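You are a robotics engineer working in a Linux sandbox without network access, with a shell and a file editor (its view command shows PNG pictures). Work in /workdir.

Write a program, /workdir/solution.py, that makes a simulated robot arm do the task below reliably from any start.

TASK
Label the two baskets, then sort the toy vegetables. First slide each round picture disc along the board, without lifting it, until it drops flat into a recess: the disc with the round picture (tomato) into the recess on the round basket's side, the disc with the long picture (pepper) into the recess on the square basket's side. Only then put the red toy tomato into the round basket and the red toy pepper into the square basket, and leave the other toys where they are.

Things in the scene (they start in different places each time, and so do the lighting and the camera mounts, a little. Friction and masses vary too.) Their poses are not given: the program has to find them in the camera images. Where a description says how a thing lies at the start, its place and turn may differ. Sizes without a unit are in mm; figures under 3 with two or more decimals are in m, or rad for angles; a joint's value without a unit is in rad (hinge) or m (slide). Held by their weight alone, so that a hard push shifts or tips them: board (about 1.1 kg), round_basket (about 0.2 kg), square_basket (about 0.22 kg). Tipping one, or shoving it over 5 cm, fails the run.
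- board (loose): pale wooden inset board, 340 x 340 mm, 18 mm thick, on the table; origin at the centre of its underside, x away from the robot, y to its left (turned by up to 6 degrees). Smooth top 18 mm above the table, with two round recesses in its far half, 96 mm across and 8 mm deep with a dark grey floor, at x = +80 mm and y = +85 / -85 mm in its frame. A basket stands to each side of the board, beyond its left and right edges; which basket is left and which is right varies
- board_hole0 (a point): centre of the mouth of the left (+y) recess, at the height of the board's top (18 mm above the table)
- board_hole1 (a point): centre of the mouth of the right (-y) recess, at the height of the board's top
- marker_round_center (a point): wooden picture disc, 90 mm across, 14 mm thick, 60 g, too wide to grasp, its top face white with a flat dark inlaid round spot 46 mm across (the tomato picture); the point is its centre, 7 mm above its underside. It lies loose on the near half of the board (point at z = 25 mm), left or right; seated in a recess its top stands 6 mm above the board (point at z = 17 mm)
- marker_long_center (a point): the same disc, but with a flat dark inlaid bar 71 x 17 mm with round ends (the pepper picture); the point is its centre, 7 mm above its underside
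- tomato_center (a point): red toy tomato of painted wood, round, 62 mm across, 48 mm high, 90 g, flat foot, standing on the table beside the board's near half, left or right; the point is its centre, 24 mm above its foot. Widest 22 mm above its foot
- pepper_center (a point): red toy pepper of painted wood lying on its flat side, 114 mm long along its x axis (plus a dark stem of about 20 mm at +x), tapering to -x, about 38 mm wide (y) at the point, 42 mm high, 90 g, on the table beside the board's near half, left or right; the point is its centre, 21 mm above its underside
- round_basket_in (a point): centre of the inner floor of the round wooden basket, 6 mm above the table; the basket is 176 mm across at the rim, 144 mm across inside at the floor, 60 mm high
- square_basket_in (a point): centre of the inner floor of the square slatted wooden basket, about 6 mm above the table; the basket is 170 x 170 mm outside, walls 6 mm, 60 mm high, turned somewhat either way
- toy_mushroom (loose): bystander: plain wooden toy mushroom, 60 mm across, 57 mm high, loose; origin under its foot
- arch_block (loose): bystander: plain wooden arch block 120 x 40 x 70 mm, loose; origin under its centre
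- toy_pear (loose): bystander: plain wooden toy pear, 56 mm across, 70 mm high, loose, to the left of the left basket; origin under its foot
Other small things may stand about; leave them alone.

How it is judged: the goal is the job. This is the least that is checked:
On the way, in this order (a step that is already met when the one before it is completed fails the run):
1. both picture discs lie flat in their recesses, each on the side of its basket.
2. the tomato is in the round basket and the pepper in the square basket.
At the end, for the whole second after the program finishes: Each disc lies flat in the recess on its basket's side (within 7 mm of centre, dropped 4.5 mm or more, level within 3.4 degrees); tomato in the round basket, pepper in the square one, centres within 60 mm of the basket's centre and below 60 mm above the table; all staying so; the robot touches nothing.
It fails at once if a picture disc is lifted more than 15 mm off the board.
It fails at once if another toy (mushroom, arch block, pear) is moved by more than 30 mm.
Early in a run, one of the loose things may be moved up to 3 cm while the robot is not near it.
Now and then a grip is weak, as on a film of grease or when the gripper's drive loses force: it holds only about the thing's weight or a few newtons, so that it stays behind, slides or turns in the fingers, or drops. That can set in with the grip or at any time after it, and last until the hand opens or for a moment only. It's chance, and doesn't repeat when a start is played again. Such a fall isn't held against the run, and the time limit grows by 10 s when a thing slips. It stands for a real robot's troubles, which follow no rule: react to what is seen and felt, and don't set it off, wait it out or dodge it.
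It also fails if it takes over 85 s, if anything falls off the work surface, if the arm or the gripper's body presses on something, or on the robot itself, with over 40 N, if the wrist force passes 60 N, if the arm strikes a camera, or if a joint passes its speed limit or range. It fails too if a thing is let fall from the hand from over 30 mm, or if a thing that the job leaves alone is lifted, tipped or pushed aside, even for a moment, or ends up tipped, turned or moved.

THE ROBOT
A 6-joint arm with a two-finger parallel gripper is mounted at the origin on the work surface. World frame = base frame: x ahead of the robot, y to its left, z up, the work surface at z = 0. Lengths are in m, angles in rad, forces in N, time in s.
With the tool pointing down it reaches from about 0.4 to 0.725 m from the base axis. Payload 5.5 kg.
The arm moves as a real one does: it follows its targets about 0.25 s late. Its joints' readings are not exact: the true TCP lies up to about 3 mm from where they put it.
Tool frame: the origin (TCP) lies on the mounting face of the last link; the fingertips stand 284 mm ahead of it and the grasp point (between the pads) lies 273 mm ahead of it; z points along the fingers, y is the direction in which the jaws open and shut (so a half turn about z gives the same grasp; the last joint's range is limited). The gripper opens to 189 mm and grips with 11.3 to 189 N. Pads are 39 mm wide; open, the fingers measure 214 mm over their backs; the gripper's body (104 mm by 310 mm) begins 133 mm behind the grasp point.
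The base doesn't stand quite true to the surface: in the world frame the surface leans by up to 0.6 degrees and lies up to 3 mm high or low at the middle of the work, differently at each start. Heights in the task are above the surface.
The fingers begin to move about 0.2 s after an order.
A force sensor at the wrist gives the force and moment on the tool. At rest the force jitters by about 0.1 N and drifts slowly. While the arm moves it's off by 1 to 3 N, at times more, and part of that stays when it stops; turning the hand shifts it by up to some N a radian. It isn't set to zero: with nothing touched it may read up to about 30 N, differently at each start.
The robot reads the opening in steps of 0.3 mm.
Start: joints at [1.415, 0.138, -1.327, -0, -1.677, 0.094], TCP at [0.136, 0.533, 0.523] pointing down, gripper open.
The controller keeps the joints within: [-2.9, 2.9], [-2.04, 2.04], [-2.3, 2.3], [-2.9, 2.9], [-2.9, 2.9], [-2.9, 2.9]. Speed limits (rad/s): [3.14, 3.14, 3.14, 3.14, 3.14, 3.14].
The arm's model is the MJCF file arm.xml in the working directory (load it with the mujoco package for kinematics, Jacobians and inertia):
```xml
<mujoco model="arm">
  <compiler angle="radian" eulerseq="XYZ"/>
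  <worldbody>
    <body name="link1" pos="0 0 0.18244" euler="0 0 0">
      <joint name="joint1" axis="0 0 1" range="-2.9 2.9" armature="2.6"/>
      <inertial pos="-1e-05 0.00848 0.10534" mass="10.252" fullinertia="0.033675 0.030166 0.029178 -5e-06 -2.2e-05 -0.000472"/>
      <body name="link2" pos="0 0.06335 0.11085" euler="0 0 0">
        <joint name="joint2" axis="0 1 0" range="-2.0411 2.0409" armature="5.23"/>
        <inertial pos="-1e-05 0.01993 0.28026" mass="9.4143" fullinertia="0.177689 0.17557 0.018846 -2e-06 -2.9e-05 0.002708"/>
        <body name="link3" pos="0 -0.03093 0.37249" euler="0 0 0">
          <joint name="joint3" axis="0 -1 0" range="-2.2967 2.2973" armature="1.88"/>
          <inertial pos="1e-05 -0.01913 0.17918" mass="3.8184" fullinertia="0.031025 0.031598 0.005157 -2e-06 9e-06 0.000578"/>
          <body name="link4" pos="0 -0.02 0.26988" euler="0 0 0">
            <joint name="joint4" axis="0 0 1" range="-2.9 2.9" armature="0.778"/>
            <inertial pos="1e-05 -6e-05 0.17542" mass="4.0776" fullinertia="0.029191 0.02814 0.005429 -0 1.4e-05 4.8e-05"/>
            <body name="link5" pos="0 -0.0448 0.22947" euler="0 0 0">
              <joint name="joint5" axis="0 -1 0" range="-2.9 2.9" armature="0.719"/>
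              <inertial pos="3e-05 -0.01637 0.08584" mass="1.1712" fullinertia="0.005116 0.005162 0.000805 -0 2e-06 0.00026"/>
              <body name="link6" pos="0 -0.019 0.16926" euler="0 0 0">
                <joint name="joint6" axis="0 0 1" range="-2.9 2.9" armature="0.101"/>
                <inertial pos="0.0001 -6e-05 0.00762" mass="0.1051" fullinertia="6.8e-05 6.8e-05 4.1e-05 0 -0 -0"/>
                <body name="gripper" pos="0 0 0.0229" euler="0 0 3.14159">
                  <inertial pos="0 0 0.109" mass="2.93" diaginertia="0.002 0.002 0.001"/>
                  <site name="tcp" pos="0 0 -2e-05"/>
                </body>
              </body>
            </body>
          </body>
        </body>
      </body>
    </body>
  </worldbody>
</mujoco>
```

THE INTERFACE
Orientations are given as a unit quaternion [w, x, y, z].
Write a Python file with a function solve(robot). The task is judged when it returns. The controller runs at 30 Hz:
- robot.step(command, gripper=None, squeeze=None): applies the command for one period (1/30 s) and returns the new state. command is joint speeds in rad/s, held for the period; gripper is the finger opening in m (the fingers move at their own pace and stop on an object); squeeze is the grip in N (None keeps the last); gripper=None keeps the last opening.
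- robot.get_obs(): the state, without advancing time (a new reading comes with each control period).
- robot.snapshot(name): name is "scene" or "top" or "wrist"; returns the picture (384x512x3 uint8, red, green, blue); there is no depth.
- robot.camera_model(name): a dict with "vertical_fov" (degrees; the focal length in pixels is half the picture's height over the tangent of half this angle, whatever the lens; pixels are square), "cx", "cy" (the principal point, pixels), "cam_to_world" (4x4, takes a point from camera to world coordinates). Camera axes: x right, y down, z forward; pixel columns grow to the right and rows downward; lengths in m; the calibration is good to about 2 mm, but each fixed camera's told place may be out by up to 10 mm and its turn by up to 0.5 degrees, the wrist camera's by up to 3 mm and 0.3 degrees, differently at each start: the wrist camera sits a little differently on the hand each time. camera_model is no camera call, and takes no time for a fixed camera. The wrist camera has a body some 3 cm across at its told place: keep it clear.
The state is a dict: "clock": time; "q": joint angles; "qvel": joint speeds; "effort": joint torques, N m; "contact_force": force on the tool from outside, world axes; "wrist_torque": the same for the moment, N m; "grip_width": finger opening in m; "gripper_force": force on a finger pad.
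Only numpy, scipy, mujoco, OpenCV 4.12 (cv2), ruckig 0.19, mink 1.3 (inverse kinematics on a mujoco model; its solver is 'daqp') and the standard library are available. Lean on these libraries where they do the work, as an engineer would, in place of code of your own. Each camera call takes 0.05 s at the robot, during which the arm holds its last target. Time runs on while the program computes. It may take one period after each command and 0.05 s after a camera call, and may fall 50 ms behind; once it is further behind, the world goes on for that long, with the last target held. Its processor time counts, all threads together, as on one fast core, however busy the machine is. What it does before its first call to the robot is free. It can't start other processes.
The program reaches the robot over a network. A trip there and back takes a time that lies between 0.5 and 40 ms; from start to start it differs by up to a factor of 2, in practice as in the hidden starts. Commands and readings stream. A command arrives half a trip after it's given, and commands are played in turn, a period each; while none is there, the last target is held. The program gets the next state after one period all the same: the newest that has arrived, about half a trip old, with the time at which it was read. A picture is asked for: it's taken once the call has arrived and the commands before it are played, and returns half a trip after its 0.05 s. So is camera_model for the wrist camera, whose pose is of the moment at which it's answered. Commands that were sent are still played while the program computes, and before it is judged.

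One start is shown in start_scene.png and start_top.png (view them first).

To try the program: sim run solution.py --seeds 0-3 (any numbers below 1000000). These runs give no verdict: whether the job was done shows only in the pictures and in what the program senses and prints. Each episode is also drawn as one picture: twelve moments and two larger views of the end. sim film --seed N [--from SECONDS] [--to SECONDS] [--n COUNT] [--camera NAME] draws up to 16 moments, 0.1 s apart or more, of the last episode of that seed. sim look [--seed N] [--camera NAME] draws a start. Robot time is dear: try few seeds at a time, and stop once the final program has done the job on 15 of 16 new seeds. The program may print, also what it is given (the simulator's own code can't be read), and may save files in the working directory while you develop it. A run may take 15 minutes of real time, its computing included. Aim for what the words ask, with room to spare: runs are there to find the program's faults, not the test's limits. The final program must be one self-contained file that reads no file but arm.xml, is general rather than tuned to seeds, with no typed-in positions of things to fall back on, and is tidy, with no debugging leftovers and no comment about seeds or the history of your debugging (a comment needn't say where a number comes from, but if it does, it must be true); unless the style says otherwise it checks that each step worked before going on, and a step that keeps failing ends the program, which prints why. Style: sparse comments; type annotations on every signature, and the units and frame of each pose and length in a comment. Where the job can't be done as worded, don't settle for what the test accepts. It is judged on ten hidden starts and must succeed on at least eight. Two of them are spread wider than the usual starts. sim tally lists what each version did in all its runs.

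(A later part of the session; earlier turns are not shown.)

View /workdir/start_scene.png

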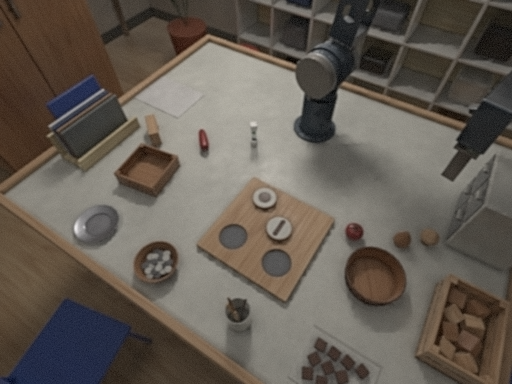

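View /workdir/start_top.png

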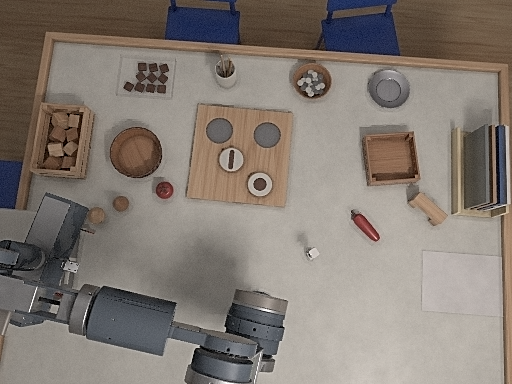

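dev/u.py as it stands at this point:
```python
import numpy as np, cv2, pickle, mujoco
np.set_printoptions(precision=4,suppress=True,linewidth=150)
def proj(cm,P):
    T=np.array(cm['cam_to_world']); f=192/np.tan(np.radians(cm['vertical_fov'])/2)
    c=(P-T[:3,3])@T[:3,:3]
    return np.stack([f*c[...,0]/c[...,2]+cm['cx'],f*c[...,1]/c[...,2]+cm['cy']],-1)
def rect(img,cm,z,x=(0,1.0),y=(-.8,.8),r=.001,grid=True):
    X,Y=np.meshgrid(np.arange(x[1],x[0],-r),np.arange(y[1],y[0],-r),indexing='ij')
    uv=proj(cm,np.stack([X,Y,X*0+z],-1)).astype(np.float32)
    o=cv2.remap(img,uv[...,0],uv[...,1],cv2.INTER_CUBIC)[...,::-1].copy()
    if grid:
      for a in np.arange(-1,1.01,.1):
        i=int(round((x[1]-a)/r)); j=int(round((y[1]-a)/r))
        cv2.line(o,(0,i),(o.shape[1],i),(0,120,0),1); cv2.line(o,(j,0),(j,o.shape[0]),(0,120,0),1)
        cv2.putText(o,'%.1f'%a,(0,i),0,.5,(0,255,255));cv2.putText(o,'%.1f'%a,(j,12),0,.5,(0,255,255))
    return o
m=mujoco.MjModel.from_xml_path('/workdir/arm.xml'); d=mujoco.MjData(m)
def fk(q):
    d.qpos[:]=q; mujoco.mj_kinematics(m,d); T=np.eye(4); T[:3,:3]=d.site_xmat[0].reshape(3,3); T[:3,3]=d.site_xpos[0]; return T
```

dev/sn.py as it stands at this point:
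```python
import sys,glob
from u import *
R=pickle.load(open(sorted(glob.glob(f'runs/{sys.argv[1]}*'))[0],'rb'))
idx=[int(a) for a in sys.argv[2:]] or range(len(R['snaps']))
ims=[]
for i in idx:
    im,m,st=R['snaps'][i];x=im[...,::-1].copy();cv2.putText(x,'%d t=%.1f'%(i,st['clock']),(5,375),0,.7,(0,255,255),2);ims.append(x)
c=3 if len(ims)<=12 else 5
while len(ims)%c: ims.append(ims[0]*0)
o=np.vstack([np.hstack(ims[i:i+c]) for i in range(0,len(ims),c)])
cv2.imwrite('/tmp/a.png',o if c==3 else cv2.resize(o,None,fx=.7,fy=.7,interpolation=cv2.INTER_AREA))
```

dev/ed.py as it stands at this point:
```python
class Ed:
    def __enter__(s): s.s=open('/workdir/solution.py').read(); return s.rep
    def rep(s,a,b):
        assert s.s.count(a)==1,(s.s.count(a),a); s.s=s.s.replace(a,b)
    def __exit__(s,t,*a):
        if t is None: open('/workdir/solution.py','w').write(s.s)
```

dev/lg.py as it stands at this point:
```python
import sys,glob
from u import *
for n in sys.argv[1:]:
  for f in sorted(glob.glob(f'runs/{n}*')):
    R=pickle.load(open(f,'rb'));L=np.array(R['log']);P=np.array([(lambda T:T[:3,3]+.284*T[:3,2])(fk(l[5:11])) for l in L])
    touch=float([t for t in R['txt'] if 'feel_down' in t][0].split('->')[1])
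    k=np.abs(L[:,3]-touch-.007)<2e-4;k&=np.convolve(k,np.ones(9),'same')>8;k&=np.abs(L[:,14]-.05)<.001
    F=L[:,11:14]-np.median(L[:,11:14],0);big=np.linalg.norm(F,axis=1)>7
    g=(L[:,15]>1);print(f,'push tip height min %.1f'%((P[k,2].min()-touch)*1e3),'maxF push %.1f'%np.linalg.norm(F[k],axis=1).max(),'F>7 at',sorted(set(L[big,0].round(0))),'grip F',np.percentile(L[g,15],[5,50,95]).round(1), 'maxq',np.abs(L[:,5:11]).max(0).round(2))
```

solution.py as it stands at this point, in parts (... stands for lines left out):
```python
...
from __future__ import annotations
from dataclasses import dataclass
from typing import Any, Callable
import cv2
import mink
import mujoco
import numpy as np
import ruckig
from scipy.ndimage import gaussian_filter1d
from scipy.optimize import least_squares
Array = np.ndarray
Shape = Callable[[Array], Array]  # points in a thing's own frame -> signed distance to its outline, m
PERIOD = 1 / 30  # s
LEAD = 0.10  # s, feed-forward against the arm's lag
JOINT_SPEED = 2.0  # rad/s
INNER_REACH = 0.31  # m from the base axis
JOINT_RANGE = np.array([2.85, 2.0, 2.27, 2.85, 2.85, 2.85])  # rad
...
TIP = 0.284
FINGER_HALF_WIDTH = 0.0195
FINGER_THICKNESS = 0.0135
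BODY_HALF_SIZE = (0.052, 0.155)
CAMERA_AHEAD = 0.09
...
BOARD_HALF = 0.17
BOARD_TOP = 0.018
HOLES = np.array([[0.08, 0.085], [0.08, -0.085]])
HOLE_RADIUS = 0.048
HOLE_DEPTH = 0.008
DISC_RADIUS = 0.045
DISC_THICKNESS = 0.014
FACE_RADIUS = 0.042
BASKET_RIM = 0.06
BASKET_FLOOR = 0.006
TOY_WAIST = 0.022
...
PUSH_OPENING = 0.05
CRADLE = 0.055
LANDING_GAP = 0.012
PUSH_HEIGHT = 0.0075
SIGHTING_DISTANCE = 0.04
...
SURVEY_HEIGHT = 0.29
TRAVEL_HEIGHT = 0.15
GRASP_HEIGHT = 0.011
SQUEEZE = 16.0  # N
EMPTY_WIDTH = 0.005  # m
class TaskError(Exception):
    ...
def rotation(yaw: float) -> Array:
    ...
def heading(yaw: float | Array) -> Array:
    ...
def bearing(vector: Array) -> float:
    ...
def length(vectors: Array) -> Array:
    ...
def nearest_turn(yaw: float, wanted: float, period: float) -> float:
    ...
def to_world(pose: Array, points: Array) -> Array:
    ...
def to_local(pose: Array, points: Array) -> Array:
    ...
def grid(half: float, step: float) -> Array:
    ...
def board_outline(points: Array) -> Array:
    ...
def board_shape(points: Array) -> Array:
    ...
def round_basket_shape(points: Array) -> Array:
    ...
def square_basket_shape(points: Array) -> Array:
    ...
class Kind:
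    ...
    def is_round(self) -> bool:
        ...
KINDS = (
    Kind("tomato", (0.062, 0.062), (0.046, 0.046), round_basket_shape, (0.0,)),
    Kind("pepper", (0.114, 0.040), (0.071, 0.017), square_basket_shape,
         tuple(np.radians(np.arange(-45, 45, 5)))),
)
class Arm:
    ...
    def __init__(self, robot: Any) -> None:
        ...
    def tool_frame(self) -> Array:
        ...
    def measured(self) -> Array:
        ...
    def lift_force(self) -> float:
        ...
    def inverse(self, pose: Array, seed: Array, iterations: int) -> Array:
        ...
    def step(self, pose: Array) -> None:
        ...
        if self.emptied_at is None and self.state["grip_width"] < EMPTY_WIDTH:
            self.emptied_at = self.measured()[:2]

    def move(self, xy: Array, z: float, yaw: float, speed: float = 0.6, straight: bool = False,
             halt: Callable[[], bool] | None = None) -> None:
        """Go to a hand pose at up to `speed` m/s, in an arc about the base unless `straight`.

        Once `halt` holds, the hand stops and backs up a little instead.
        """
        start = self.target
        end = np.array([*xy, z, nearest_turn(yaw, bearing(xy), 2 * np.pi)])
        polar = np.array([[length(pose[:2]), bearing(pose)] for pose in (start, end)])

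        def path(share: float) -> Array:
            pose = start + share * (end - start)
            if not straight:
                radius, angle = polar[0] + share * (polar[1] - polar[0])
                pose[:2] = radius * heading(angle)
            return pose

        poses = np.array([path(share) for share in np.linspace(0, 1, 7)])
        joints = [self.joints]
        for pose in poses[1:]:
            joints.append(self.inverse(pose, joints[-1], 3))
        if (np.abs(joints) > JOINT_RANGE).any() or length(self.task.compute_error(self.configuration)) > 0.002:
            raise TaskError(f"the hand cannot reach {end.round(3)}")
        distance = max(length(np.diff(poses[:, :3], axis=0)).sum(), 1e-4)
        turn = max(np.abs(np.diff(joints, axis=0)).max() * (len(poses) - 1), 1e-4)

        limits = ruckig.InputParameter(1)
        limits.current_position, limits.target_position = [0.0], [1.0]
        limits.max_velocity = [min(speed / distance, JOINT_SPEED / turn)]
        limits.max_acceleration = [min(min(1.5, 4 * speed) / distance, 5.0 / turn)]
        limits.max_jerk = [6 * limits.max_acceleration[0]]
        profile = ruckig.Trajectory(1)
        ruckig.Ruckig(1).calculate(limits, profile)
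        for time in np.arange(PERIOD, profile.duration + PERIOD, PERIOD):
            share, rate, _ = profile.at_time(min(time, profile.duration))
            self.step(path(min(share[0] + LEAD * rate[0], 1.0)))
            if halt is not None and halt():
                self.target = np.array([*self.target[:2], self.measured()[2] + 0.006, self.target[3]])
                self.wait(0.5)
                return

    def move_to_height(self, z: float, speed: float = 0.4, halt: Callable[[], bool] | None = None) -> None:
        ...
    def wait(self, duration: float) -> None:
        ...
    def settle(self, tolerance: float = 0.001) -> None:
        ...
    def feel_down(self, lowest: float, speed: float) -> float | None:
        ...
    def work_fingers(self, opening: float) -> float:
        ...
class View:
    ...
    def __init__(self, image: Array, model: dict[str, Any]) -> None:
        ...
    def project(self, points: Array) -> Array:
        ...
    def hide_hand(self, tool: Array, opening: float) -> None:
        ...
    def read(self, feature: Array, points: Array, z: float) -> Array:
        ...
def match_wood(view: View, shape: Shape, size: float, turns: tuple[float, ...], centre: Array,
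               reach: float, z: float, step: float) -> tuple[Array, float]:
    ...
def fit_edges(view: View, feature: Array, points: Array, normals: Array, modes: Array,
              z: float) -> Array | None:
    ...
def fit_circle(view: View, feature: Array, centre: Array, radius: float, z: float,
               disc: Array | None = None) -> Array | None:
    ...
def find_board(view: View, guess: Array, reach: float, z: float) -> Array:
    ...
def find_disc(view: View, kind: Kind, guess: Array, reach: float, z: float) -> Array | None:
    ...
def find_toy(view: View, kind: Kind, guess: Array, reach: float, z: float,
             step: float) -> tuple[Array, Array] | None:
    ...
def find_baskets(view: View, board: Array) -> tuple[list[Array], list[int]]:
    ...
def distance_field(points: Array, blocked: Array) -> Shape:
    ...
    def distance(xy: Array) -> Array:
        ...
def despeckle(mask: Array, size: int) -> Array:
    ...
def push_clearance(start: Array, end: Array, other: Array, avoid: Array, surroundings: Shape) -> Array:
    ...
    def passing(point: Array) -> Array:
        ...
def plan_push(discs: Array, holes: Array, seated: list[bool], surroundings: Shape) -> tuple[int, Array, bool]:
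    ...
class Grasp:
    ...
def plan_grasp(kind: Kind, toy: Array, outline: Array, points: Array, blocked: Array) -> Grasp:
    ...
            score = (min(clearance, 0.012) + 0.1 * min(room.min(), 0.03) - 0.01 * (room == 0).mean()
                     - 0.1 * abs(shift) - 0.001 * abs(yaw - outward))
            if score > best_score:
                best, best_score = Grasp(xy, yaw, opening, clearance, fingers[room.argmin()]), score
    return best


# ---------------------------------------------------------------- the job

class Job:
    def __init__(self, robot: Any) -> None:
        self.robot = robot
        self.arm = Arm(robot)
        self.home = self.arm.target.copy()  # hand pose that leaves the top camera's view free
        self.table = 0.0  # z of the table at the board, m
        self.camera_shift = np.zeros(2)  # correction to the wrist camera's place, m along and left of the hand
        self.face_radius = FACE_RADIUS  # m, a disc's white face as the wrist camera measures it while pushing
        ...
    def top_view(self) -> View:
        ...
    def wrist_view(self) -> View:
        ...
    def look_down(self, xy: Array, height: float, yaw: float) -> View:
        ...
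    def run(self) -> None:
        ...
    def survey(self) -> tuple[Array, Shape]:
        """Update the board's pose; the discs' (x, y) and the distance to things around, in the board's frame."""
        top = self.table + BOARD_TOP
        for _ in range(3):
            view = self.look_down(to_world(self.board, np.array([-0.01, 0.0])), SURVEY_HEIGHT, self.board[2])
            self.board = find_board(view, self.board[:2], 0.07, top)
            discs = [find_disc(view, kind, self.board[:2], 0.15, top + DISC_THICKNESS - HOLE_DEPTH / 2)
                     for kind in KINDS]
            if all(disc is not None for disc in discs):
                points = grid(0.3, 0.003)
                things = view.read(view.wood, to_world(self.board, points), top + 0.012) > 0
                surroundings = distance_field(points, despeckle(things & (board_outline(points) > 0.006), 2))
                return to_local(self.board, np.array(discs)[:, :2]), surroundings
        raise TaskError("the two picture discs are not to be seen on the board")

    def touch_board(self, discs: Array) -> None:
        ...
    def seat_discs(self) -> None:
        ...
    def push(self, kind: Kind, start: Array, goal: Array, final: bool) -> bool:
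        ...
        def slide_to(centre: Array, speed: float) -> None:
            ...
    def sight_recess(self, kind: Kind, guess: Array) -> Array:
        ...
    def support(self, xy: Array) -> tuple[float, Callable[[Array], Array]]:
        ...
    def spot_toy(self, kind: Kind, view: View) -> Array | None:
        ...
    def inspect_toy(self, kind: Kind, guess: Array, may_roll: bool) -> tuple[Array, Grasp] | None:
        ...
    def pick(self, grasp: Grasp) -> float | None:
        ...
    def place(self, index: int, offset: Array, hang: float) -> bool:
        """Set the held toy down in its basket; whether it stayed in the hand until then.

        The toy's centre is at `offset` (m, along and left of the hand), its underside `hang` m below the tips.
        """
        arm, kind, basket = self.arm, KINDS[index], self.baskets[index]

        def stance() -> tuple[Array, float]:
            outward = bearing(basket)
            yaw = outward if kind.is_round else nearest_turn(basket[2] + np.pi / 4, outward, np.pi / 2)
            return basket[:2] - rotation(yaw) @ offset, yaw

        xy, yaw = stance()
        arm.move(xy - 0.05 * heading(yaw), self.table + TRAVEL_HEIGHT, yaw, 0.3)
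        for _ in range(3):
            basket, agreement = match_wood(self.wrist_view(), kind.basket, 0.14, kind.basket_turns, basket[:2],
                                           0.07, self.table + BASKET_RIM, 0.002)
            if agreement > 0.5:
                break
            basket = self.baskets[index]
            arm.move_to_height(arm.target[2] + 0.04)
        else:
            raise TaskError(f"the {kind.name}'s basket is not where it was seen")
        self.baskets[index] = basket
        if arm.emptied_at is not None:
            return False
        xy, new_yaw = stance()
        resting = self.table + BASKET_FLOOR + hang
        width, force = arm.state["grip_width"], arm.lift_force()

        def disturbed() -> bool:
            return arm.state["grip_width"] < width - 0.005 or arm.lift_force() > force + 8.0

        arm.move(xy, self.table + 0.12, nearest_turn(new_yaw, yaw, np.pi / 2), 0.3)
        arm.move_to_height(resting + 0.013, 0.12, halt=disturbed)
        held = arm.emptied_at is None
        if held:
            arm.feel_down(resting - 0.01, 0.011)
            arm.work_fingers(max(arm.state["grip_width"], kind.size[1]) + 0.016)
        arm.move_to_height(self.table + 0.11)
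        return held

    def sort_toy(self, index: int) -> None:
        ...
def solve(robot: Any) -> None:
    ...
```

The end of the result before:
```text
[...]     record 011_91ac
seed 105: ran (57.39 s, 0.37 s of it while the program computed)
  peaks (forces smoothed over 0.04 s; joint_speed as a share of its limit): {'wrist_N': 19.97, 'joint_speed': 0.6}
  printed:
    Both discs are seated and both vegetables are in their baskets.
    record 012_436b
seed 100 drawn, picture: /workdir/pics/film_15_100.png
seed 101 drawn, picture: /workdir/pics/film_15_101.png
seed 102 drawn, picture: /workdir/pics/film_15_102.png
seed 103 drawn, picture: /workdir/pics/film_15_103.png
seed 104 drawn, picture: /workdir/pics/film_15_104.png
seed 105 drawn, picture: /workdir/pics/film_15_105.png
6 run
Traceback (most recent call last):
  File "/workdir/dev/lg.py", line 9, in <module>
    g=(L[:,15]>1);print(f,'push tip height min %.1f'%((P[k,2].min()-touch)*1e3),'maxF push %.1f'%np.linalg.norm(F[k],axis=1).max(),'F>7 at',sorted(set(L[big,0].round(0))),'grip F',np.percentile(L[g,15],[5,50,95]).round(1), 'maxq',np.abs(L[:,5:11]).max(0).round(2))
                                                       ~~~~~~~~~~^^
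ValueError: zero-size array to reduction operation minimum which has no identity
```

```bash
cd /workdir/dev; sed -i 's/touch-.007)/touch-.0075)/; s/L\[big,0\].round(0)/L[big,0].round(0).tolist()/' lg.py; python lg.py 007 008 009 01; python -c "
from u import *
import glob
R=pickle.load(open(glob.glob('runs/010*')[0],'rb'));print('\n'.join(t for t in R['txt'][-25:] if 'match' not in t))
L=np.array(R['log']);k=np.argmax((L[:,14]<.005));print(L[k-40:k+5:2][:,[0,1,2,3,13,14,15]])"; python sn.py 010
```

View /tmp/a.png

```text
runs/007_9d67.pkl push tip height min 4.3 maxF push 3.5 F>7 at [7.0, 36.0, 49.0, 50.0] grip F [15.9 16.  16. ] maxq [1.41 0.53 2.05 0.   1.78 1.42]
runs/008_09b4.pkl push tip height min 4.2 maxF push 3.6 F>7 at [6.0, 7.0, 34.0, 35.0, 48.0] grip F [15.9 16.  16. ] maxq [1.41 0.45 2.18 0.   1.8  0.5 ]
runs/009_0286.pkl push tip height min 4.2 maxF push 4.2 F>7 at [6.0, 7.0, 41.0, 54.0, 55.0] grip F [15.9 16.  16. ] maxq [1.41 0.52 2.08 0.   1.78 1.28]
runs/010_49de.pkl push tip height min 4.3 maxF push 3.6 F>7 at [6.0, 7.0, 36.0, 57.0] grip F [ 9.6 16.  16. ] maxq [1.41 0.4  2.02 0.   1.77 1.3 ]
runs/011_91ac.pkl push tip height min 4.2 maxF push 3.7 F>7 at [7.0, 38.0, 39.0, 53.0, 54.0] grip F [16. 16. 16.] maxq [1.41 0.55 1.99 0.   1.78 1.19]
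runs/012_436b.pkl push tip height min 4.2 maxF push 2.9 F>7 at [1.0, 6.0, 38.0, 39.0, 53.0, 54.0] grip F [16. 16. 16.] maxq [1.41 0.63 2.02 0.   1.78 1.14]
 23.5 find_disc  -> [0.6507, -0.0673, 0.0414] 
 25.4 plan_grasp  -> G(xy=[0.3523, -0.32] yaw=-0.56 open=0.0858 clr=0.0124) 
 25.4 inspect_toy (,tomato,[0.3536, -0.321, -0.7419]) -> ([0.3523, -0.32, -0.5079],G(xy=[0.3523, -0.32] yaw=-0.56 open=0.0858 clr=0.0124)) 
 28.0 work_fingers (,0.0000) -> 0.0611 
 29.0 pick (,G(xy=[0.3523, -0.32] yaw=-0.56 open=0.0858 clr=0.0124)) -> 0.0110 
 36.3 feel_down (,0.0043,0.0110) -> 0.0135 
 36.8 work_fingers (,0.0780) -> 0.0779 
 37.5 place (,0,[0.0, 0.0],0.0110) -> True 
 38.7 plan_grasp  -> G(xy=[0.4943, 0.3385] yaw=0.77 open=0.0891 clr=0.0120) 
 38.7 inspect_toy (,tomato,[0.4943, 0.3395, 0.6018]) -> ([0.4943, 0.3385, -0.5985],G(xy=[0.4943, 0.3385] yaw=0.77 open=0.0891 clr=0.0120)) 
 40.5 plan_grasp  -> G(xy=[0.3304, 0.295] yaw=1.91 open=0.0646 clr=0.0124) 
 40.5 inspect_toy (,pepper,[0.3488, 0.2893, -1.2299]) -> ([0.3304, 0.295, -1.2359],G(xy=[0.3304, 0.295] yaw=1.91 open=0.0646 clr=0.0124)) 
 43.1 work_fingers (,0.0000) -> 0.0398 
 44.1 pick (,G(xy=[0.3304, 0.295] yaw=1.91 open=0.0646 clr=0.0124)) -> None 
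 46.6 plan_grasp  -> G(xy=[0.3219, 0.309] yaw=1.90 open=0.0646 clr=0.0124) 
 46.6 inspect_toy (,pepper,[0.3286, 0.2926, -1.2359]) -> ([0.3219, 0.309, -1.2372],G(xy=[0.3219, 0.309] yaw=1.90 open=0.0646 clr=0.0124)) 
 49.3 work_fingers (,0.0000) -> 0.0394 
 50.3 pick (,G(xy=[0.3219, 0.309] yaw=1.90 open=0.0646 clr=0.0124)) -> 0.0110 
 57.0 feel_down (,0.0043,0.0110) -> 0.0187 
 57.5 work_fingers (,0.0560) -> 0.0560 
 58.2 place (,1,[0.0, 0.0],0.0110) -> True 
 59.5 plan_grasp  -> G(xy=[0.5142, -0.3281] yaw=-0.88 open=0.0680 clr=0.0128) 
 59.5 inspect_toy (,pepper,[0.5106, -0.326, -0.8727]) -> ([0.5142, -0.3281, -0.8788],G(xy=[0.5142, -0.3281] yaw=-0.88 open=0.0680 clr=0.0128)) 
[[ 42.3      0.3304   0.295    0.0083  -9.0268   0.0646   0.    ]
 [ 42.3667   0.3304   0.295    0.0083  -9.3707   0.0646   0.    ]
 [ 42.4333   0.3304   0.295    0.0083  -8.8083   0.0646   0.    ]
 [ 42.5      0.3304   0.295    0.0083  -8.2256   0.0646   0.    ]
 [ 42.5667   0.3304   0.295    0.0083  -7.8568   0.0646   0.    ]
 [ 42.6333   0.3304   0.295    0.0083  -8.028    0.0646   0.    ]
 [ 42.7      0.3304   0.295    0.0083  -7.8907   0.0646   0.    ]
 [ 42.7667   0.3304   0.295    0.0083  -7.7855   0.0646   0.    ]
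 [ 42.8333   0.3304   0.295    0.0083  -7.4195   0.0642   0.    ]
 [ 42.9      0.3304   0.295    0.0083  -7.3601   0.0525   0.    ]
 [ 42.9667   0.3304   0.295    0.0083  -5.6713   0.0398  15.9742]
 [ 43.0333   0.3304   0.295    0.0083  -4.6075   0.0398  15.9777]
 [ 43.1      0.3304   0.295    0.0087  -3.7246   0.0398  15.9811]
 [ 43.1667   0.3304   0.295    0.0123  -7.665    0.0398   6.6921]
 [ 43.2333   0.3304   0.295    0.0213  -7.781    0.0398   6.1783]
 [ 43.3      0.3304   0.295    0.0358  -7.8308   0.0398   6.1354]
 [ 43.3667   0.3304   0.295    0.0538 -12.1817   0.0398   6.1231]
 [ 43.4333   0.3304   0.295    0.0723 -12.2638   0.0391   6.1216]
 [ 43.5      0.3304   0.295    0.0896  -7.8996   0.035    5.6002]
 [ 43.5667   0.3304   0.295    0.1063  -8.9696   0.0137   0.    ]
 [ 43.6333   0.3304   0.295    0.1229  -8.5661   0.0032   0.    ]
 [ 43.7      0.3304   0.295    0.1373  -8.8431   0.001    0.    ]
 [ 43.7667   0.3304   0.295    0.1471  -7.5546   0.0003   0.    ]]
```

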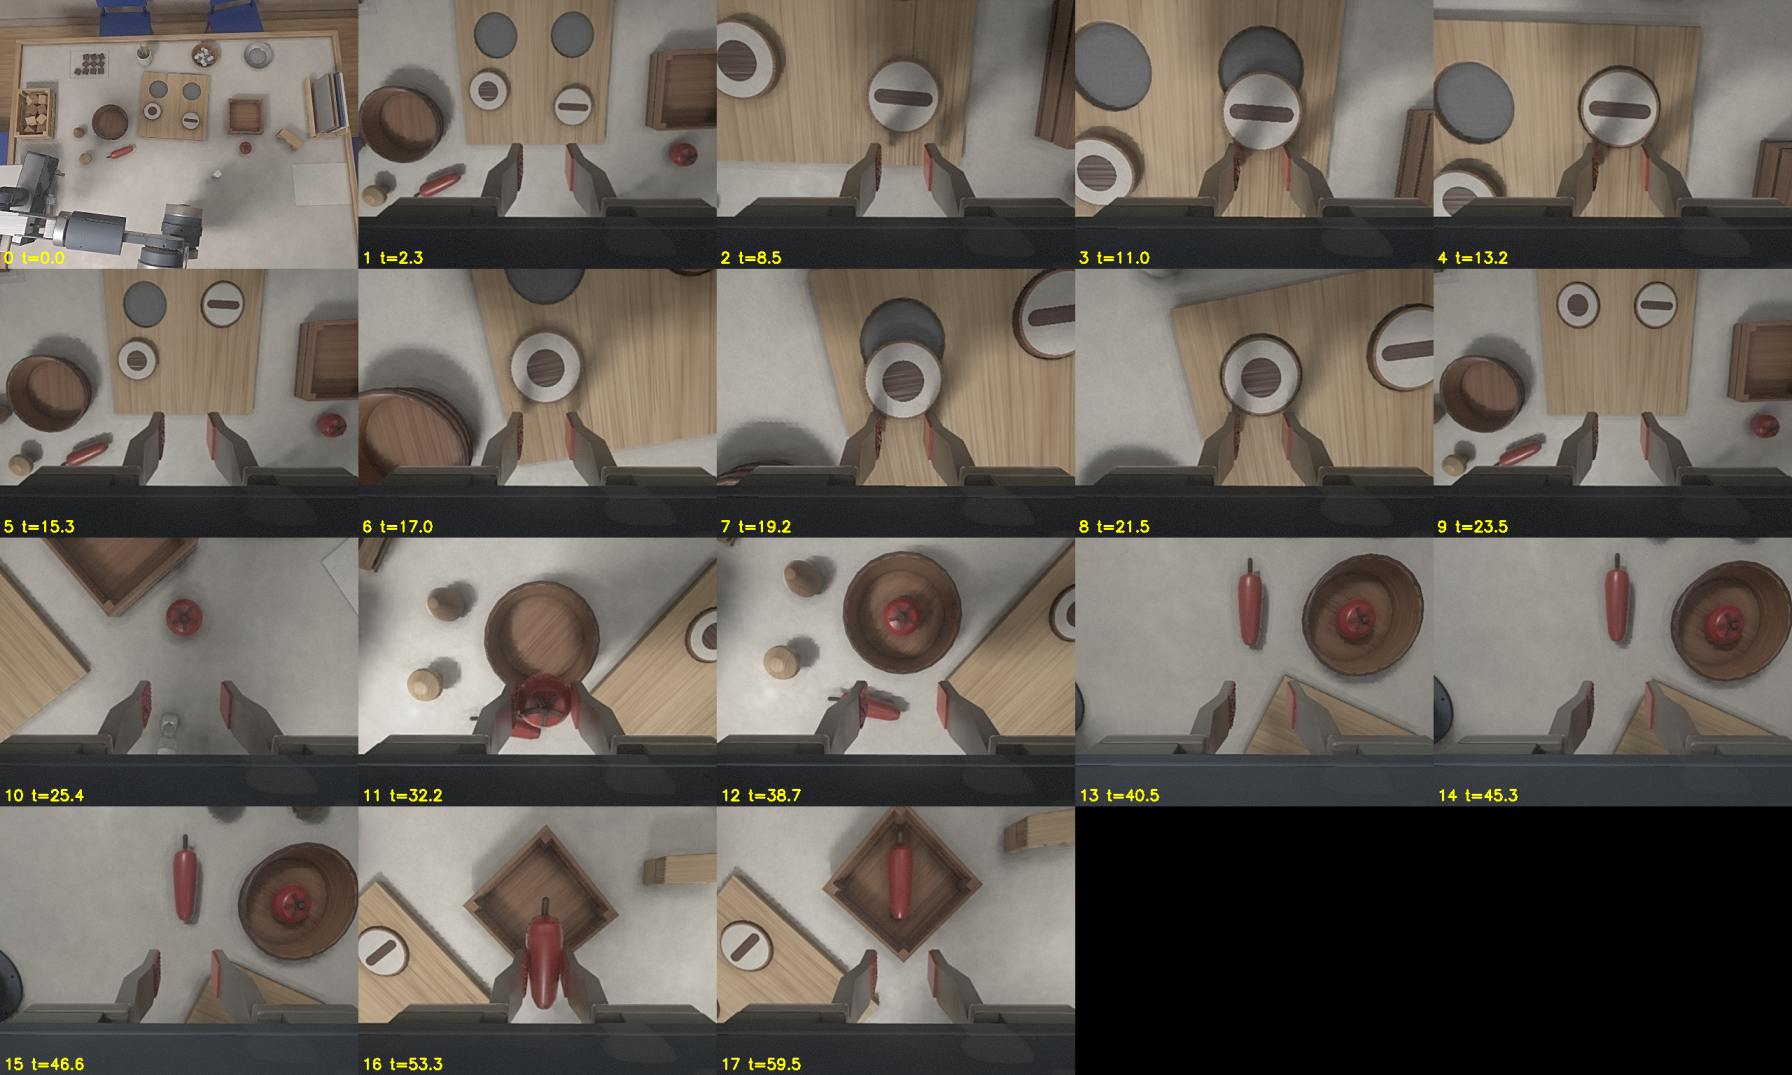

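```bash
cd /workdir/dev; python - <<'E'
from ed import Ed
with Ed() as rep:
    rep('''                things = view.read(view.wood, to_world(self.board, points), top + 0.012) > 0
                surroundings = distance_field(points, despeckle(things & (board_outline(points) > 0.006), 2))
                return to_local(self.board, np.array(discs)[:, :2]), surroundings
''','''                world = to_world(self.board, points)
                things = (view.read(view.wood, world, top + 0.012) > 0) & (board_outline(points) > 0.006)
                blocked = despeckle(things, 2) | (length(world) < INNER_REACH - 0.004)
                return to_local(self.board, np.array(discs)[:, :2]), distance_field(points, blocked)
''')
    rep("the discs' (x, y) and the distance to things around, in the board's frame","the discs' (x, y) and the room for the fingers, in the board's frame")
    rep('''
        def stance() -> tuple[Array, float]:
            outward = bearing(basket)
            yaw = outward if kind.is_round else nearest_turn(basket[2] + np.pi / 4, outward, np.pi / 2)
            return basket[:2] - rotation(yaw) @ offset, yaw

        xy, yaw = stance()
        arm.move(xy - 0.05 * heading(yaw), self.table + TRAVEL_HEIGHT, yaw, 0.3)
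''','''        yaw = plan_release(kind, basket, self.board)
        arm.move(basket[:2] - 0.05 * heading(yaw), self.table + TRAVEL_HEIGHT, yaw, 0.3)
''')
    rep('''        xy, new_yaw = stance()
''','''        if not kind.is_round:
            yaw = nearest_turn(basket[2] + np.pi / 4, yaw, np.pi / 2)
''')
    rep("arm.move(xy, self.table + 0.12, nearest_turn(new_yaw, yaw, np.pi / 2), 0.3)","arm.move(basket[:2] - rotation(yaw) @ offset, self.table + 0.12, yaw, 0.3)")
    rep('''

# ---------------------------------------------------------------- the job
''','''

def plan_release(kind: Kind, basket: Array, board: Array) -> float:
    """Hand yaw at a basket that keeps the gripper's body over the work area; a long toy goes in diagonally."""
    outward = bearing(basket)
    if kind.is_round:
        yaws = outward + np.radians(np.arange(-90, 90, 10))
    else:
        yaws = np.array([nearest_turn(basket[2] + turn, outward, np.pi) for turn in (np.pi / 4, -np.pi / 4)])
    ahead = np.abs(heading(yaws))
    beyond_board = basket[0] + ahead @ BODY_HALF_SIZE - board[0] - BOARD_HALF
    beyond_basket = ahead[:, ::-1] @ BODY_HALF_SIZE - 0.11
    overhang = np.maximum(beyond_board, 0) + np.maximum(beyond_basket, 0)
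    return float(yaws[np.argmin(overhang + 0.01 * np.abs(yaws - outward))])


# ---------------------------------------------------------------- the job
''')
E
cat > drop.py <<'E'

_solve2=solve
class _Drop:
    def __init__(s,r): s.r=r; s.n=0; s.left=0; s.done=set(); s.w=0
    def __getattr__(s,k): return getattr(s.r,k)
    def step(s,c,gripper=None,squeeze=None):
        A=_J['arm']; st=A.state
        s.n=s.n+1 if st['gripper_force']>5 else 0
        k='t' if st['grip_width']>.05 else 'p'
        trig={'carry':s.n==58,'down':s.n>70 and A.target[2]<.075}[MODE[k]]
        if trig and k not in s.done: s.done.add(k); s.left=4; s.w=st['grip_width']+.012; print('TEST drop',k,round(st['clock'],1),A.measured().round(3))
        if s.left: s.left-=1; gripper=s.w
        return s.r.step(c,gripper=gripper,squeeze=squeeze)
def solve(robot): _solve2(_Drop(robot))
E
cd ..; (cat solution.py; echo "VERBOSE=0;MODE=dict(t='carry',p='down')"; cat dev/trace.py dev/drop.py) > dev/drop1.py;  (cat solution.py; echo "VERBOSE=0;MODE=dict(t='down',p='carry')"; cat dev/trace.py dev/drop.py) > dev/drop2.py; sim run dev/drop1.py --seeds 100,24; sim run dev/drop2.py --seeds 100
```

```text
seed 100: stopped at 61.85 s: the force at the wrist passed 60 N (61.85 s, 0.34 s of it while the program computed)
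  peaks (forces smoothed over 0.04 s; joint_speed as a share of its limit): {'wrist_N': 62.21, 'joint_speed': 0.62}
  printed:
    TEST drop t 29.9 [ 0.434 -0.233  0.15  -0.208]
    The tomato did not come along; looking for it.
    TEST drop p 61.2 [ 0.514 -0.328  0.108 -0.872]
    record 014_49de
seed 24: stopped at 58.40 s: the force at the wrist passed 60 N (58.4 s, 0.28 s of it while the program computed)
  peaks (forces smoothed over 0.04 s; joint_speed as a share of its limit): {'wrist_N': 65.19, 'joint_speed': 0.62}
  printed:
    TEST drop t 29.1 [0.403 0.244 0.152 0.336]
    The tomato did not come along; looking for it.
    TEST drop p 57.9 [0.53  0.4   0.103 2.094]
    record 013_612c
seed 24 drawn, picture: /workdir/pics/film_17_24.png
seed 100 drawn, picture: /workdir/pics/film_17_100.png
2 run
seed 100: stopped at 33.94 s: the force at the wrist passed 60 N (33.94 s, 0.24 s of it while the program computed)
  peaks (forces smoothed over 0.04 s; joint_speed as a share of its limit): {'wrist_N': 65.08, 'joint_speed': 0.37}
  printed:
    TEST drop t 33.4 [0.5   0.341 0.108 1.298]
    record 015_49de
seed 100 drawn, picture: /workdir/pics/film_18_100.png
1 run
```

```bash
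cd /workdir/dev; python -c "
from u import *
import glob
for n in ('014','015'):
  R=pickle.load(open(glob.glob('runs/%s*'%n)[0],'rb'));L=np.array(R['log'])
  for l in L[-26:]:
    T=fk(l[5:11]);print(l[[0,3]],(T[2,3]-.284).round(4),l[[13,14,15]])
R=pickle.load(open(glob.glob('runs/013*')[0],'rb'));print('\n'.join(t for t in R['txt'][-25:] if 'match' not in t))
"; python sn.py 013 10 11 12 13 14 15 16 17 18
```

View /tmp/a.png

```text
[60.975   0.1079] 0.1187 [-7.7346  0.0398 15.9773]
[61.0083  0.1042] 0.1181 [-7.7109  0.0398 15.978 ]
[61.0417  0.1   ] 0.1175 [-8.615   0.0398 15.9792]
[61.075   0.0955] 0.1169 [-8.594   0.0398 15.9784]
[61.1083  0.0911] 0.1163 [-8.078   0.0398 15.9789]
[61.1417  0.0866] 0.1156 [-5.7321  0.0398 15.9772]
[61.175   0.0824] 0.1142 [-5.3972  0.0398 15.9757]
[61.2083  0.0783] 0.1117 [-6.6468  0.0398 15.9767]
[61.2417  0.0743] 0.1084 [-7.6447  0.0398 15.9778]
[61.275   0.0703] 0.1045 [-8.8926  0.0398 15.9773]
[61.3083  0.0663] 0.1004 [-8.0191  0.0398 15.9787]
[61.3417  0.0623] 0.0962 [-8.6261  0.0398 15.9784]
[61.375   0.0583] 0.0919 [-8.497   0.0398 15.9789]
[61.4083  0.0543] 0.0877 [-8.7734  0.0398 15.9782]
[61.4417  0.0503] 0.0835 [-8.6097  0.0398 15.9775]
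[61.475   0.0463] 0.0793 [-8.6083  0.0401  2.2182]
[61.5083  0.0423] 0.0751 [-7.3863  0.0445  0.    ]
[61.5417  0.0384] 0.071 [-7.5965  0.048   0.    ]
[61.575   0.0348] 0.0669 [-6.8176  0.0499  0.    ]
[61.6083  0.0316] 0.0628 [-7.8602  0.0506  0.    ]
[61.6417  0.0291] 0.0588 [-7.3966  0.0464  0.    ]
[61.675   0.0273] 0.0547 [-7.2338  0.0394  0.    ]
[61.7083  0.0273] 0.0508 [-7.8309  0.0308  0.    ]
[61.7417  0.0568] 0.047 [-8.3267  0.0216  0.    ]
[61.775   0.0568] 0.0435 [-9.2025  0.0121  0.    ]
[61.8083  0.0568] 0.0422 [63.3262  0.0089 40.3847]
[33.075   0.1137] 0.1192 [-8.3284  0.0611 15.9994]
[33.1083  0.1111] 0.1189 [-8.141   0.0611 16.0005]
[33.1417  0.1079] 0.1185 [-8.0543  0.0611 16.0001]
[33.175   0.1042] 0.118 [-8.5219  0.0611 16.0001]
[33.2083  0.1   ] 0.1175 [-8.5552  0.0611 16.0001]
[33.2417  0.0955] 0.117 [-8.3373  0.0611 16.0003]
[33.275   0.0911] 0.1165 [-8.1508  0.0611 15.9999]
[33.3083  0.0866] 0.1158 [-4.7437  0.0611 15.9991]
[33.3417  0.0824] 0.1141 [-5.2688  0.0611 16.0004]
[33.375   0.0783] 0.1114 [-5.4538  0.0611 16.    ]
[33.4083  0.0743] 0.108 [-6.6635  0.0611 16.0011]
[33.4417  0.0703] 0.1042 [-7.5071  0.0611 15.999 ]
[33.475   0.0663] 0.1001 [-8.2531  0.0611 15.9997]
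[33.5083  0.0623] 0.0959 [-9.1727  0.0611 16.0001]
[33.5417  0.0583] 0.0917 [-9.2446  0.0611 16.0002]
[33.575   0.0543] 0.0875 [-8.8276  0.0611 15.9997]
[33.6083  0.0503] 0.0833 [-8.6515  0.0611 16.0006]
[33.6417  0.0463] 0.0791 [-9.1969  0.0614  2.2737]
[33.675   0.0423] 0.075 [-7.5049  0.0658  0.    ]
[33.7083  0.0384] 0.0709 [-6.8958  0.0696  0.    ]
[33.7417  0.0348] 0.0668 [-6.7992  0.0712  0.    ]
[33.775   0.0316] 0.0628 [-7.3881  0.0719  0.    ]
[33.8083  0.0291] 0.0587 [-7.9205  0.0677  0.    ]
[33.8417  0.0273] 0.0547 [-7.6185  0.0607  0.    ]
[33.875   0.0273] 0.0507 [-7.9859  0.0522  0.    ]
[33.9083  0.0567] 0.0486 [64.8579  0.0429 35.1572]
 22.9 find_board  -> [0.5786, 0.053, -0.0022] 
 22.9 find_disc  -> [0.6565, -0.0312, 0.0412] 
 22.9 find_disc  -> [0.657, 0.1373, 0.0414] 
 24.8 plan_grasp  -> G(xy=[0.3087, 0.3014] yaw=0.77 open=0.0855 clr=0.0126) 
 24.8 inspect_toy (,tomato,[0.3147, 0.3087, 1.3805]) -> ([0.3087, 0.3014, 0.9555],G(xy=[0.3087, 0.3014] yaw=0.77 open=0.0855 clr=0.0126)) 
 27.4 work_fingers (,0.0000) -> 0.0607 
 28.4 pick (,G(xy=[0.3087, 0.3014] yaw=0.77 open=0.0855 clr=0.0126)) -> 0.0110 
 31.6 place (,0,[0.0, 0.0],0.0110) -> False 
 34.9 plan_grasp  -> G(xy=[0.4748, 0.1772] yaw=0.36 open=0.0858 clr=0.0120) 
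 34.9 inspect_toy (,tomato,[0.5259, 0.1039, 0.9555]) -> ([0.4748, 0.1772, 1.054],G(xy=[0.4748, 0.1772] yaw=0.36 open=0.0858 clr=0.0120)) 
 37.4 work_fingers (,0.0000) -> 0.0607 
 38.3 pick (,G(xy=[0.4748, 0.1772] yaw=0.36 open=0.0858 clr=0.0120)) -> 0.0110 
 45.2 feel_down (,0.0077,0.0110) -> 0.0144 
 45.7 work_fingers (,0.0780) -> 0.0779 
 46.4 place (,0,[0.0, 0.0],0.0110) -> True 
 48.1 plan_grasp  -> G(xy=[0.6111, -0.3417] yaw=-0.51 open=0.0865 clr=0.0120) 
 48.1 inspect_toy (,tomato,[0.6116, -0.3417, -1.5567]) -> ([0.6111, -0.3417, 1.5532],G(xy=[0.6111, -0.3417] yaw=-0.51 open=0.0865 clr=0.0120)) 
 49.9 plan_grasp  -> G(xy=[0.4713, -0.2832] yaw=-1.79 open=0.0653 clr=0.0126) 
 49.9 inspect_toy (,pepper,[0.4759, -0.277, 1.3538]) -> ([0.4713, -0.2832, 1.349],G(xy=[0.4713, -0.2832] yaw=-1.79 open=0.0653 clr=0.0126)) 
 52.4 work_fingers (,0.0000) -> 0.0398 
 53.4 pick (,G(xy=[0.4713, -0.2832] yaw=-1.79 open=0.0653 clr=0.0126)) -> 0.0110 
Traceback (most recent call last):
  File "/workdir/dev/sn.py", line 7, in <module>
    im,m,st=R['snaps'][i];x=im[...,::-1].copy();cv2.putText(x,'%d t=%.1f'%(i,st['clock']),(5,375),0,.7,(0,255,255),2);ims.append(x)
            ~~~~~~~~~~^^^
IndexError: list index out of range
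```

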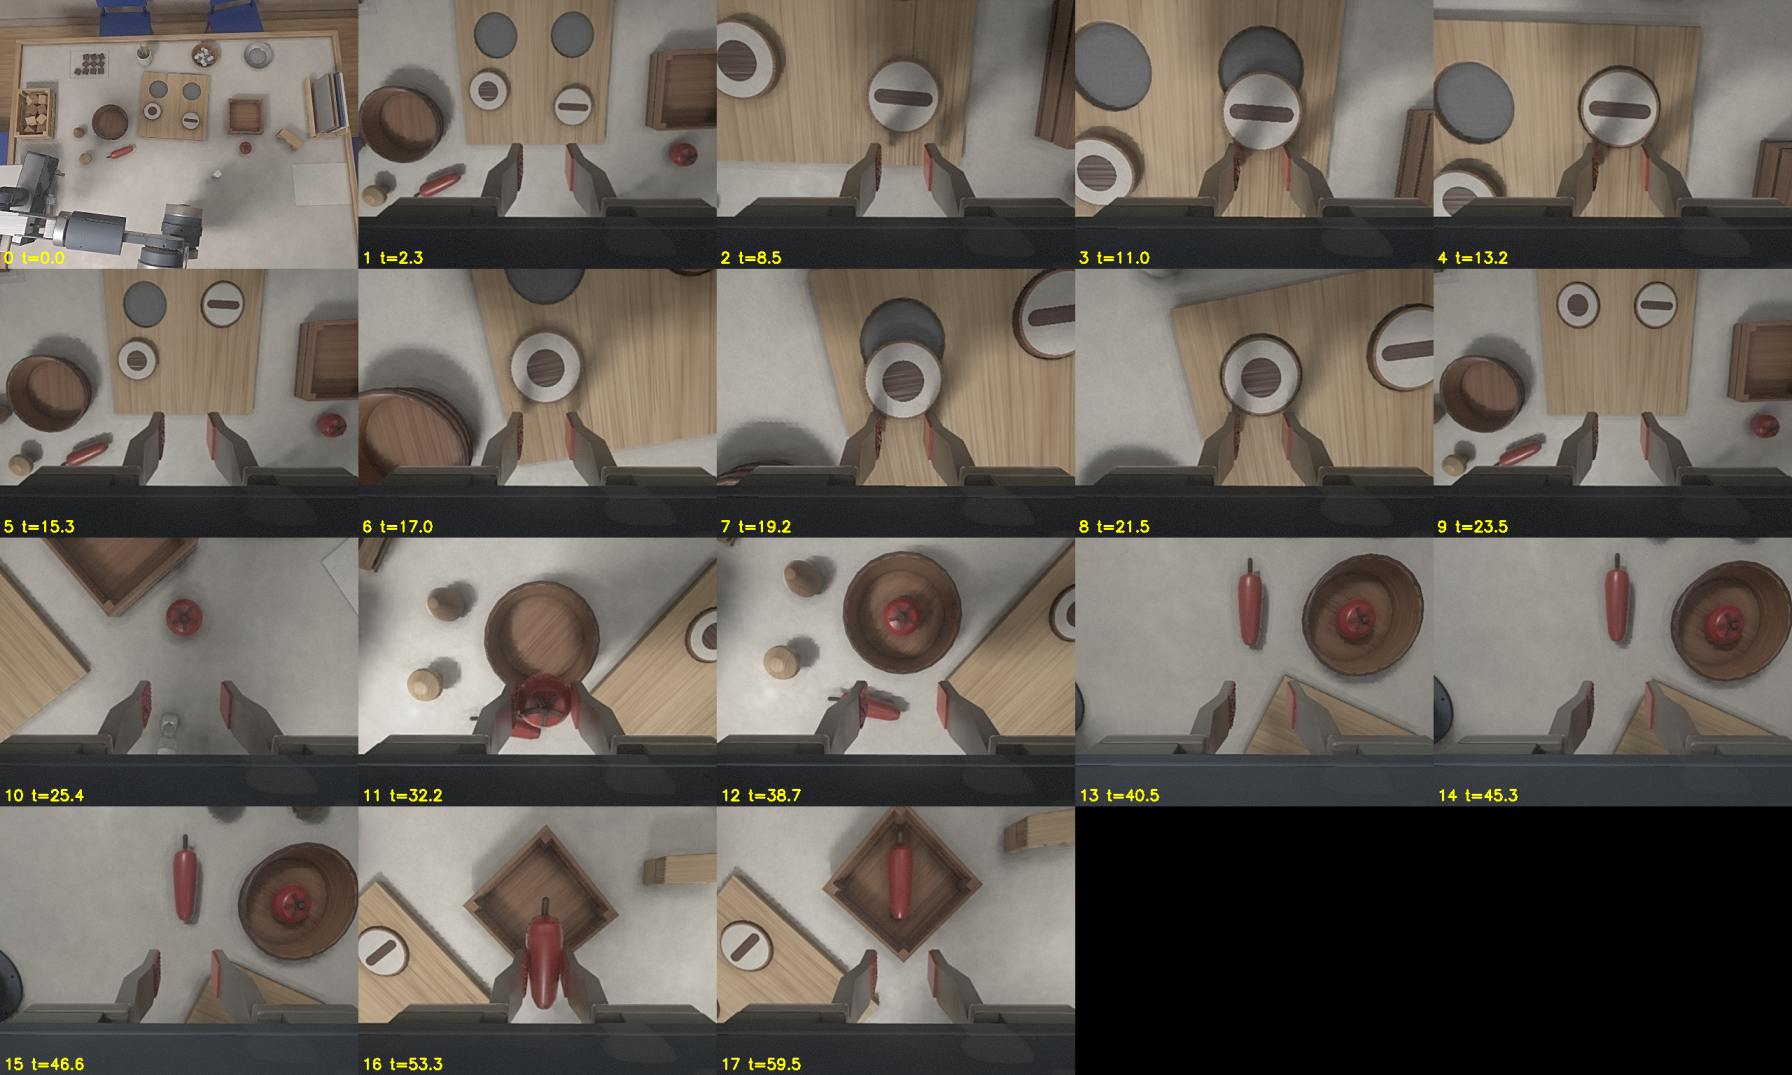

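```bash
cd /workdir/dev; python - <<'E'
from ed import Ed
with Ed() as rep:
    rep("self.measured()[2] + 0.006, self.target[3]","self.measured()[2] + 0.015, self.target[3]")
    rep("the hand stops and backs up a little instead","the hand stops and rises a little instead")
    rep('''        width, force = arm.state["grip_width"], arm.lift_force()

        def disturbed() -> bool:
            return arm.state["grip_width"] < width - 0.005 or arm.lift_force() > force + 8.0
''','''        width, grip, force = arm.state["grip_width"], arm.state["gripper_force"], arm.lift_force()

        def disturbed() -> bool:
            return (arm.state["grip_width"] < width - 0.003 or arm.state["gripper_force"] < 0.25 * grip
                    or arm.lift_force() > force + 8.0)
''')
    rep("resting + 0.013, 0.12, halt","resting + 0.013, 0.065, halt")
    rep("self.table + 0.12, yaw, 0.3)","self.table + 0.11, yaw, 0.3)")
E
cd ..; sed -i 's/A.target\[2\]<.075/A.target[2]<.072/' dev/drop.py; (cat solution.py; echo "VERBOSE=0;MODE=dict(t='carry',p='down')"; cat dev/trace.py dev/drop.py) > dev/drop1.py;  (cat solution.py; echo "VERBOSE=0;MODE=dict(t='down',p='carry')"; cat dev/trace.py dev/drop.py) > dev/drop2.py; sim run dev/drop1.py --seeds 100; sim run dev/drop2.py --seeds 100,24
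```

```text
seed 100: ran (67.32 s, 0.24 s of it while the program computed)
  peaks (forces smoothed over 0.04 s; joint_speed as a share of its limit): {'wrist_N': 16.73, 'joint_speed': 0.62}
  printed:
    TEST drop t 29.9 [ 0.434 -0.234  0.15  -0.208]
    The tomato did not come along; looking for it.
    TEST drop p 61.8 [ 0.513 -0.327  0.09  -0.873]
    The pepper did not come along; looking for it.
    Both discs are seated and both vegetables are in their baskets.
    record 016_49de
seed 100 drawn, picture: /workdir/pics/film_19_100.png
1 run
seed 100: ran (63.28 s, 0.27 s of it while the program computed)
  peaks (forces smoothed over 0.04 s; joint_speed as a share of its limit): {'wrist_N': 20.78, 'joint_speed': 0.64}
  printed:
    TEST drop t 33.5 [0.498 0.339 0.09  1.297]
    The tomato did not come along; looking for it.
    TEST drop p 42.4 [0.412 0.213 0.149 1.374]
    The pepper did not come along; looking for it.
    Both discs are seated and both vegetables are in their baskets.
    record 018_49de
seed 24: ran (62.26 s, 0.48 s of it while the program computed)
  peaks (forces smoothed over 0.04 s; joint_speed as a share of its limit): {'wrist_N': 15.85, 'joint_speed': 0.63}
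  printed:
    TEST drop t 33.2 [ 0.613 -0.342  0.088 -1.557]
    The tomato did not come along; looking for it.
    TEST drop p 42.1 [ 0.54  -0.187  0.154 -1.058]
    The pepper did not come along; looking for it.
    Both discs are seated and both vegetables are in their baskets.
    record 017_612c
seed 24 drawn, picture: /workdir/pics/film_21_24.png
seed 100 drawn, picture: /workdir/pics/film_21_100.png
2 run
```

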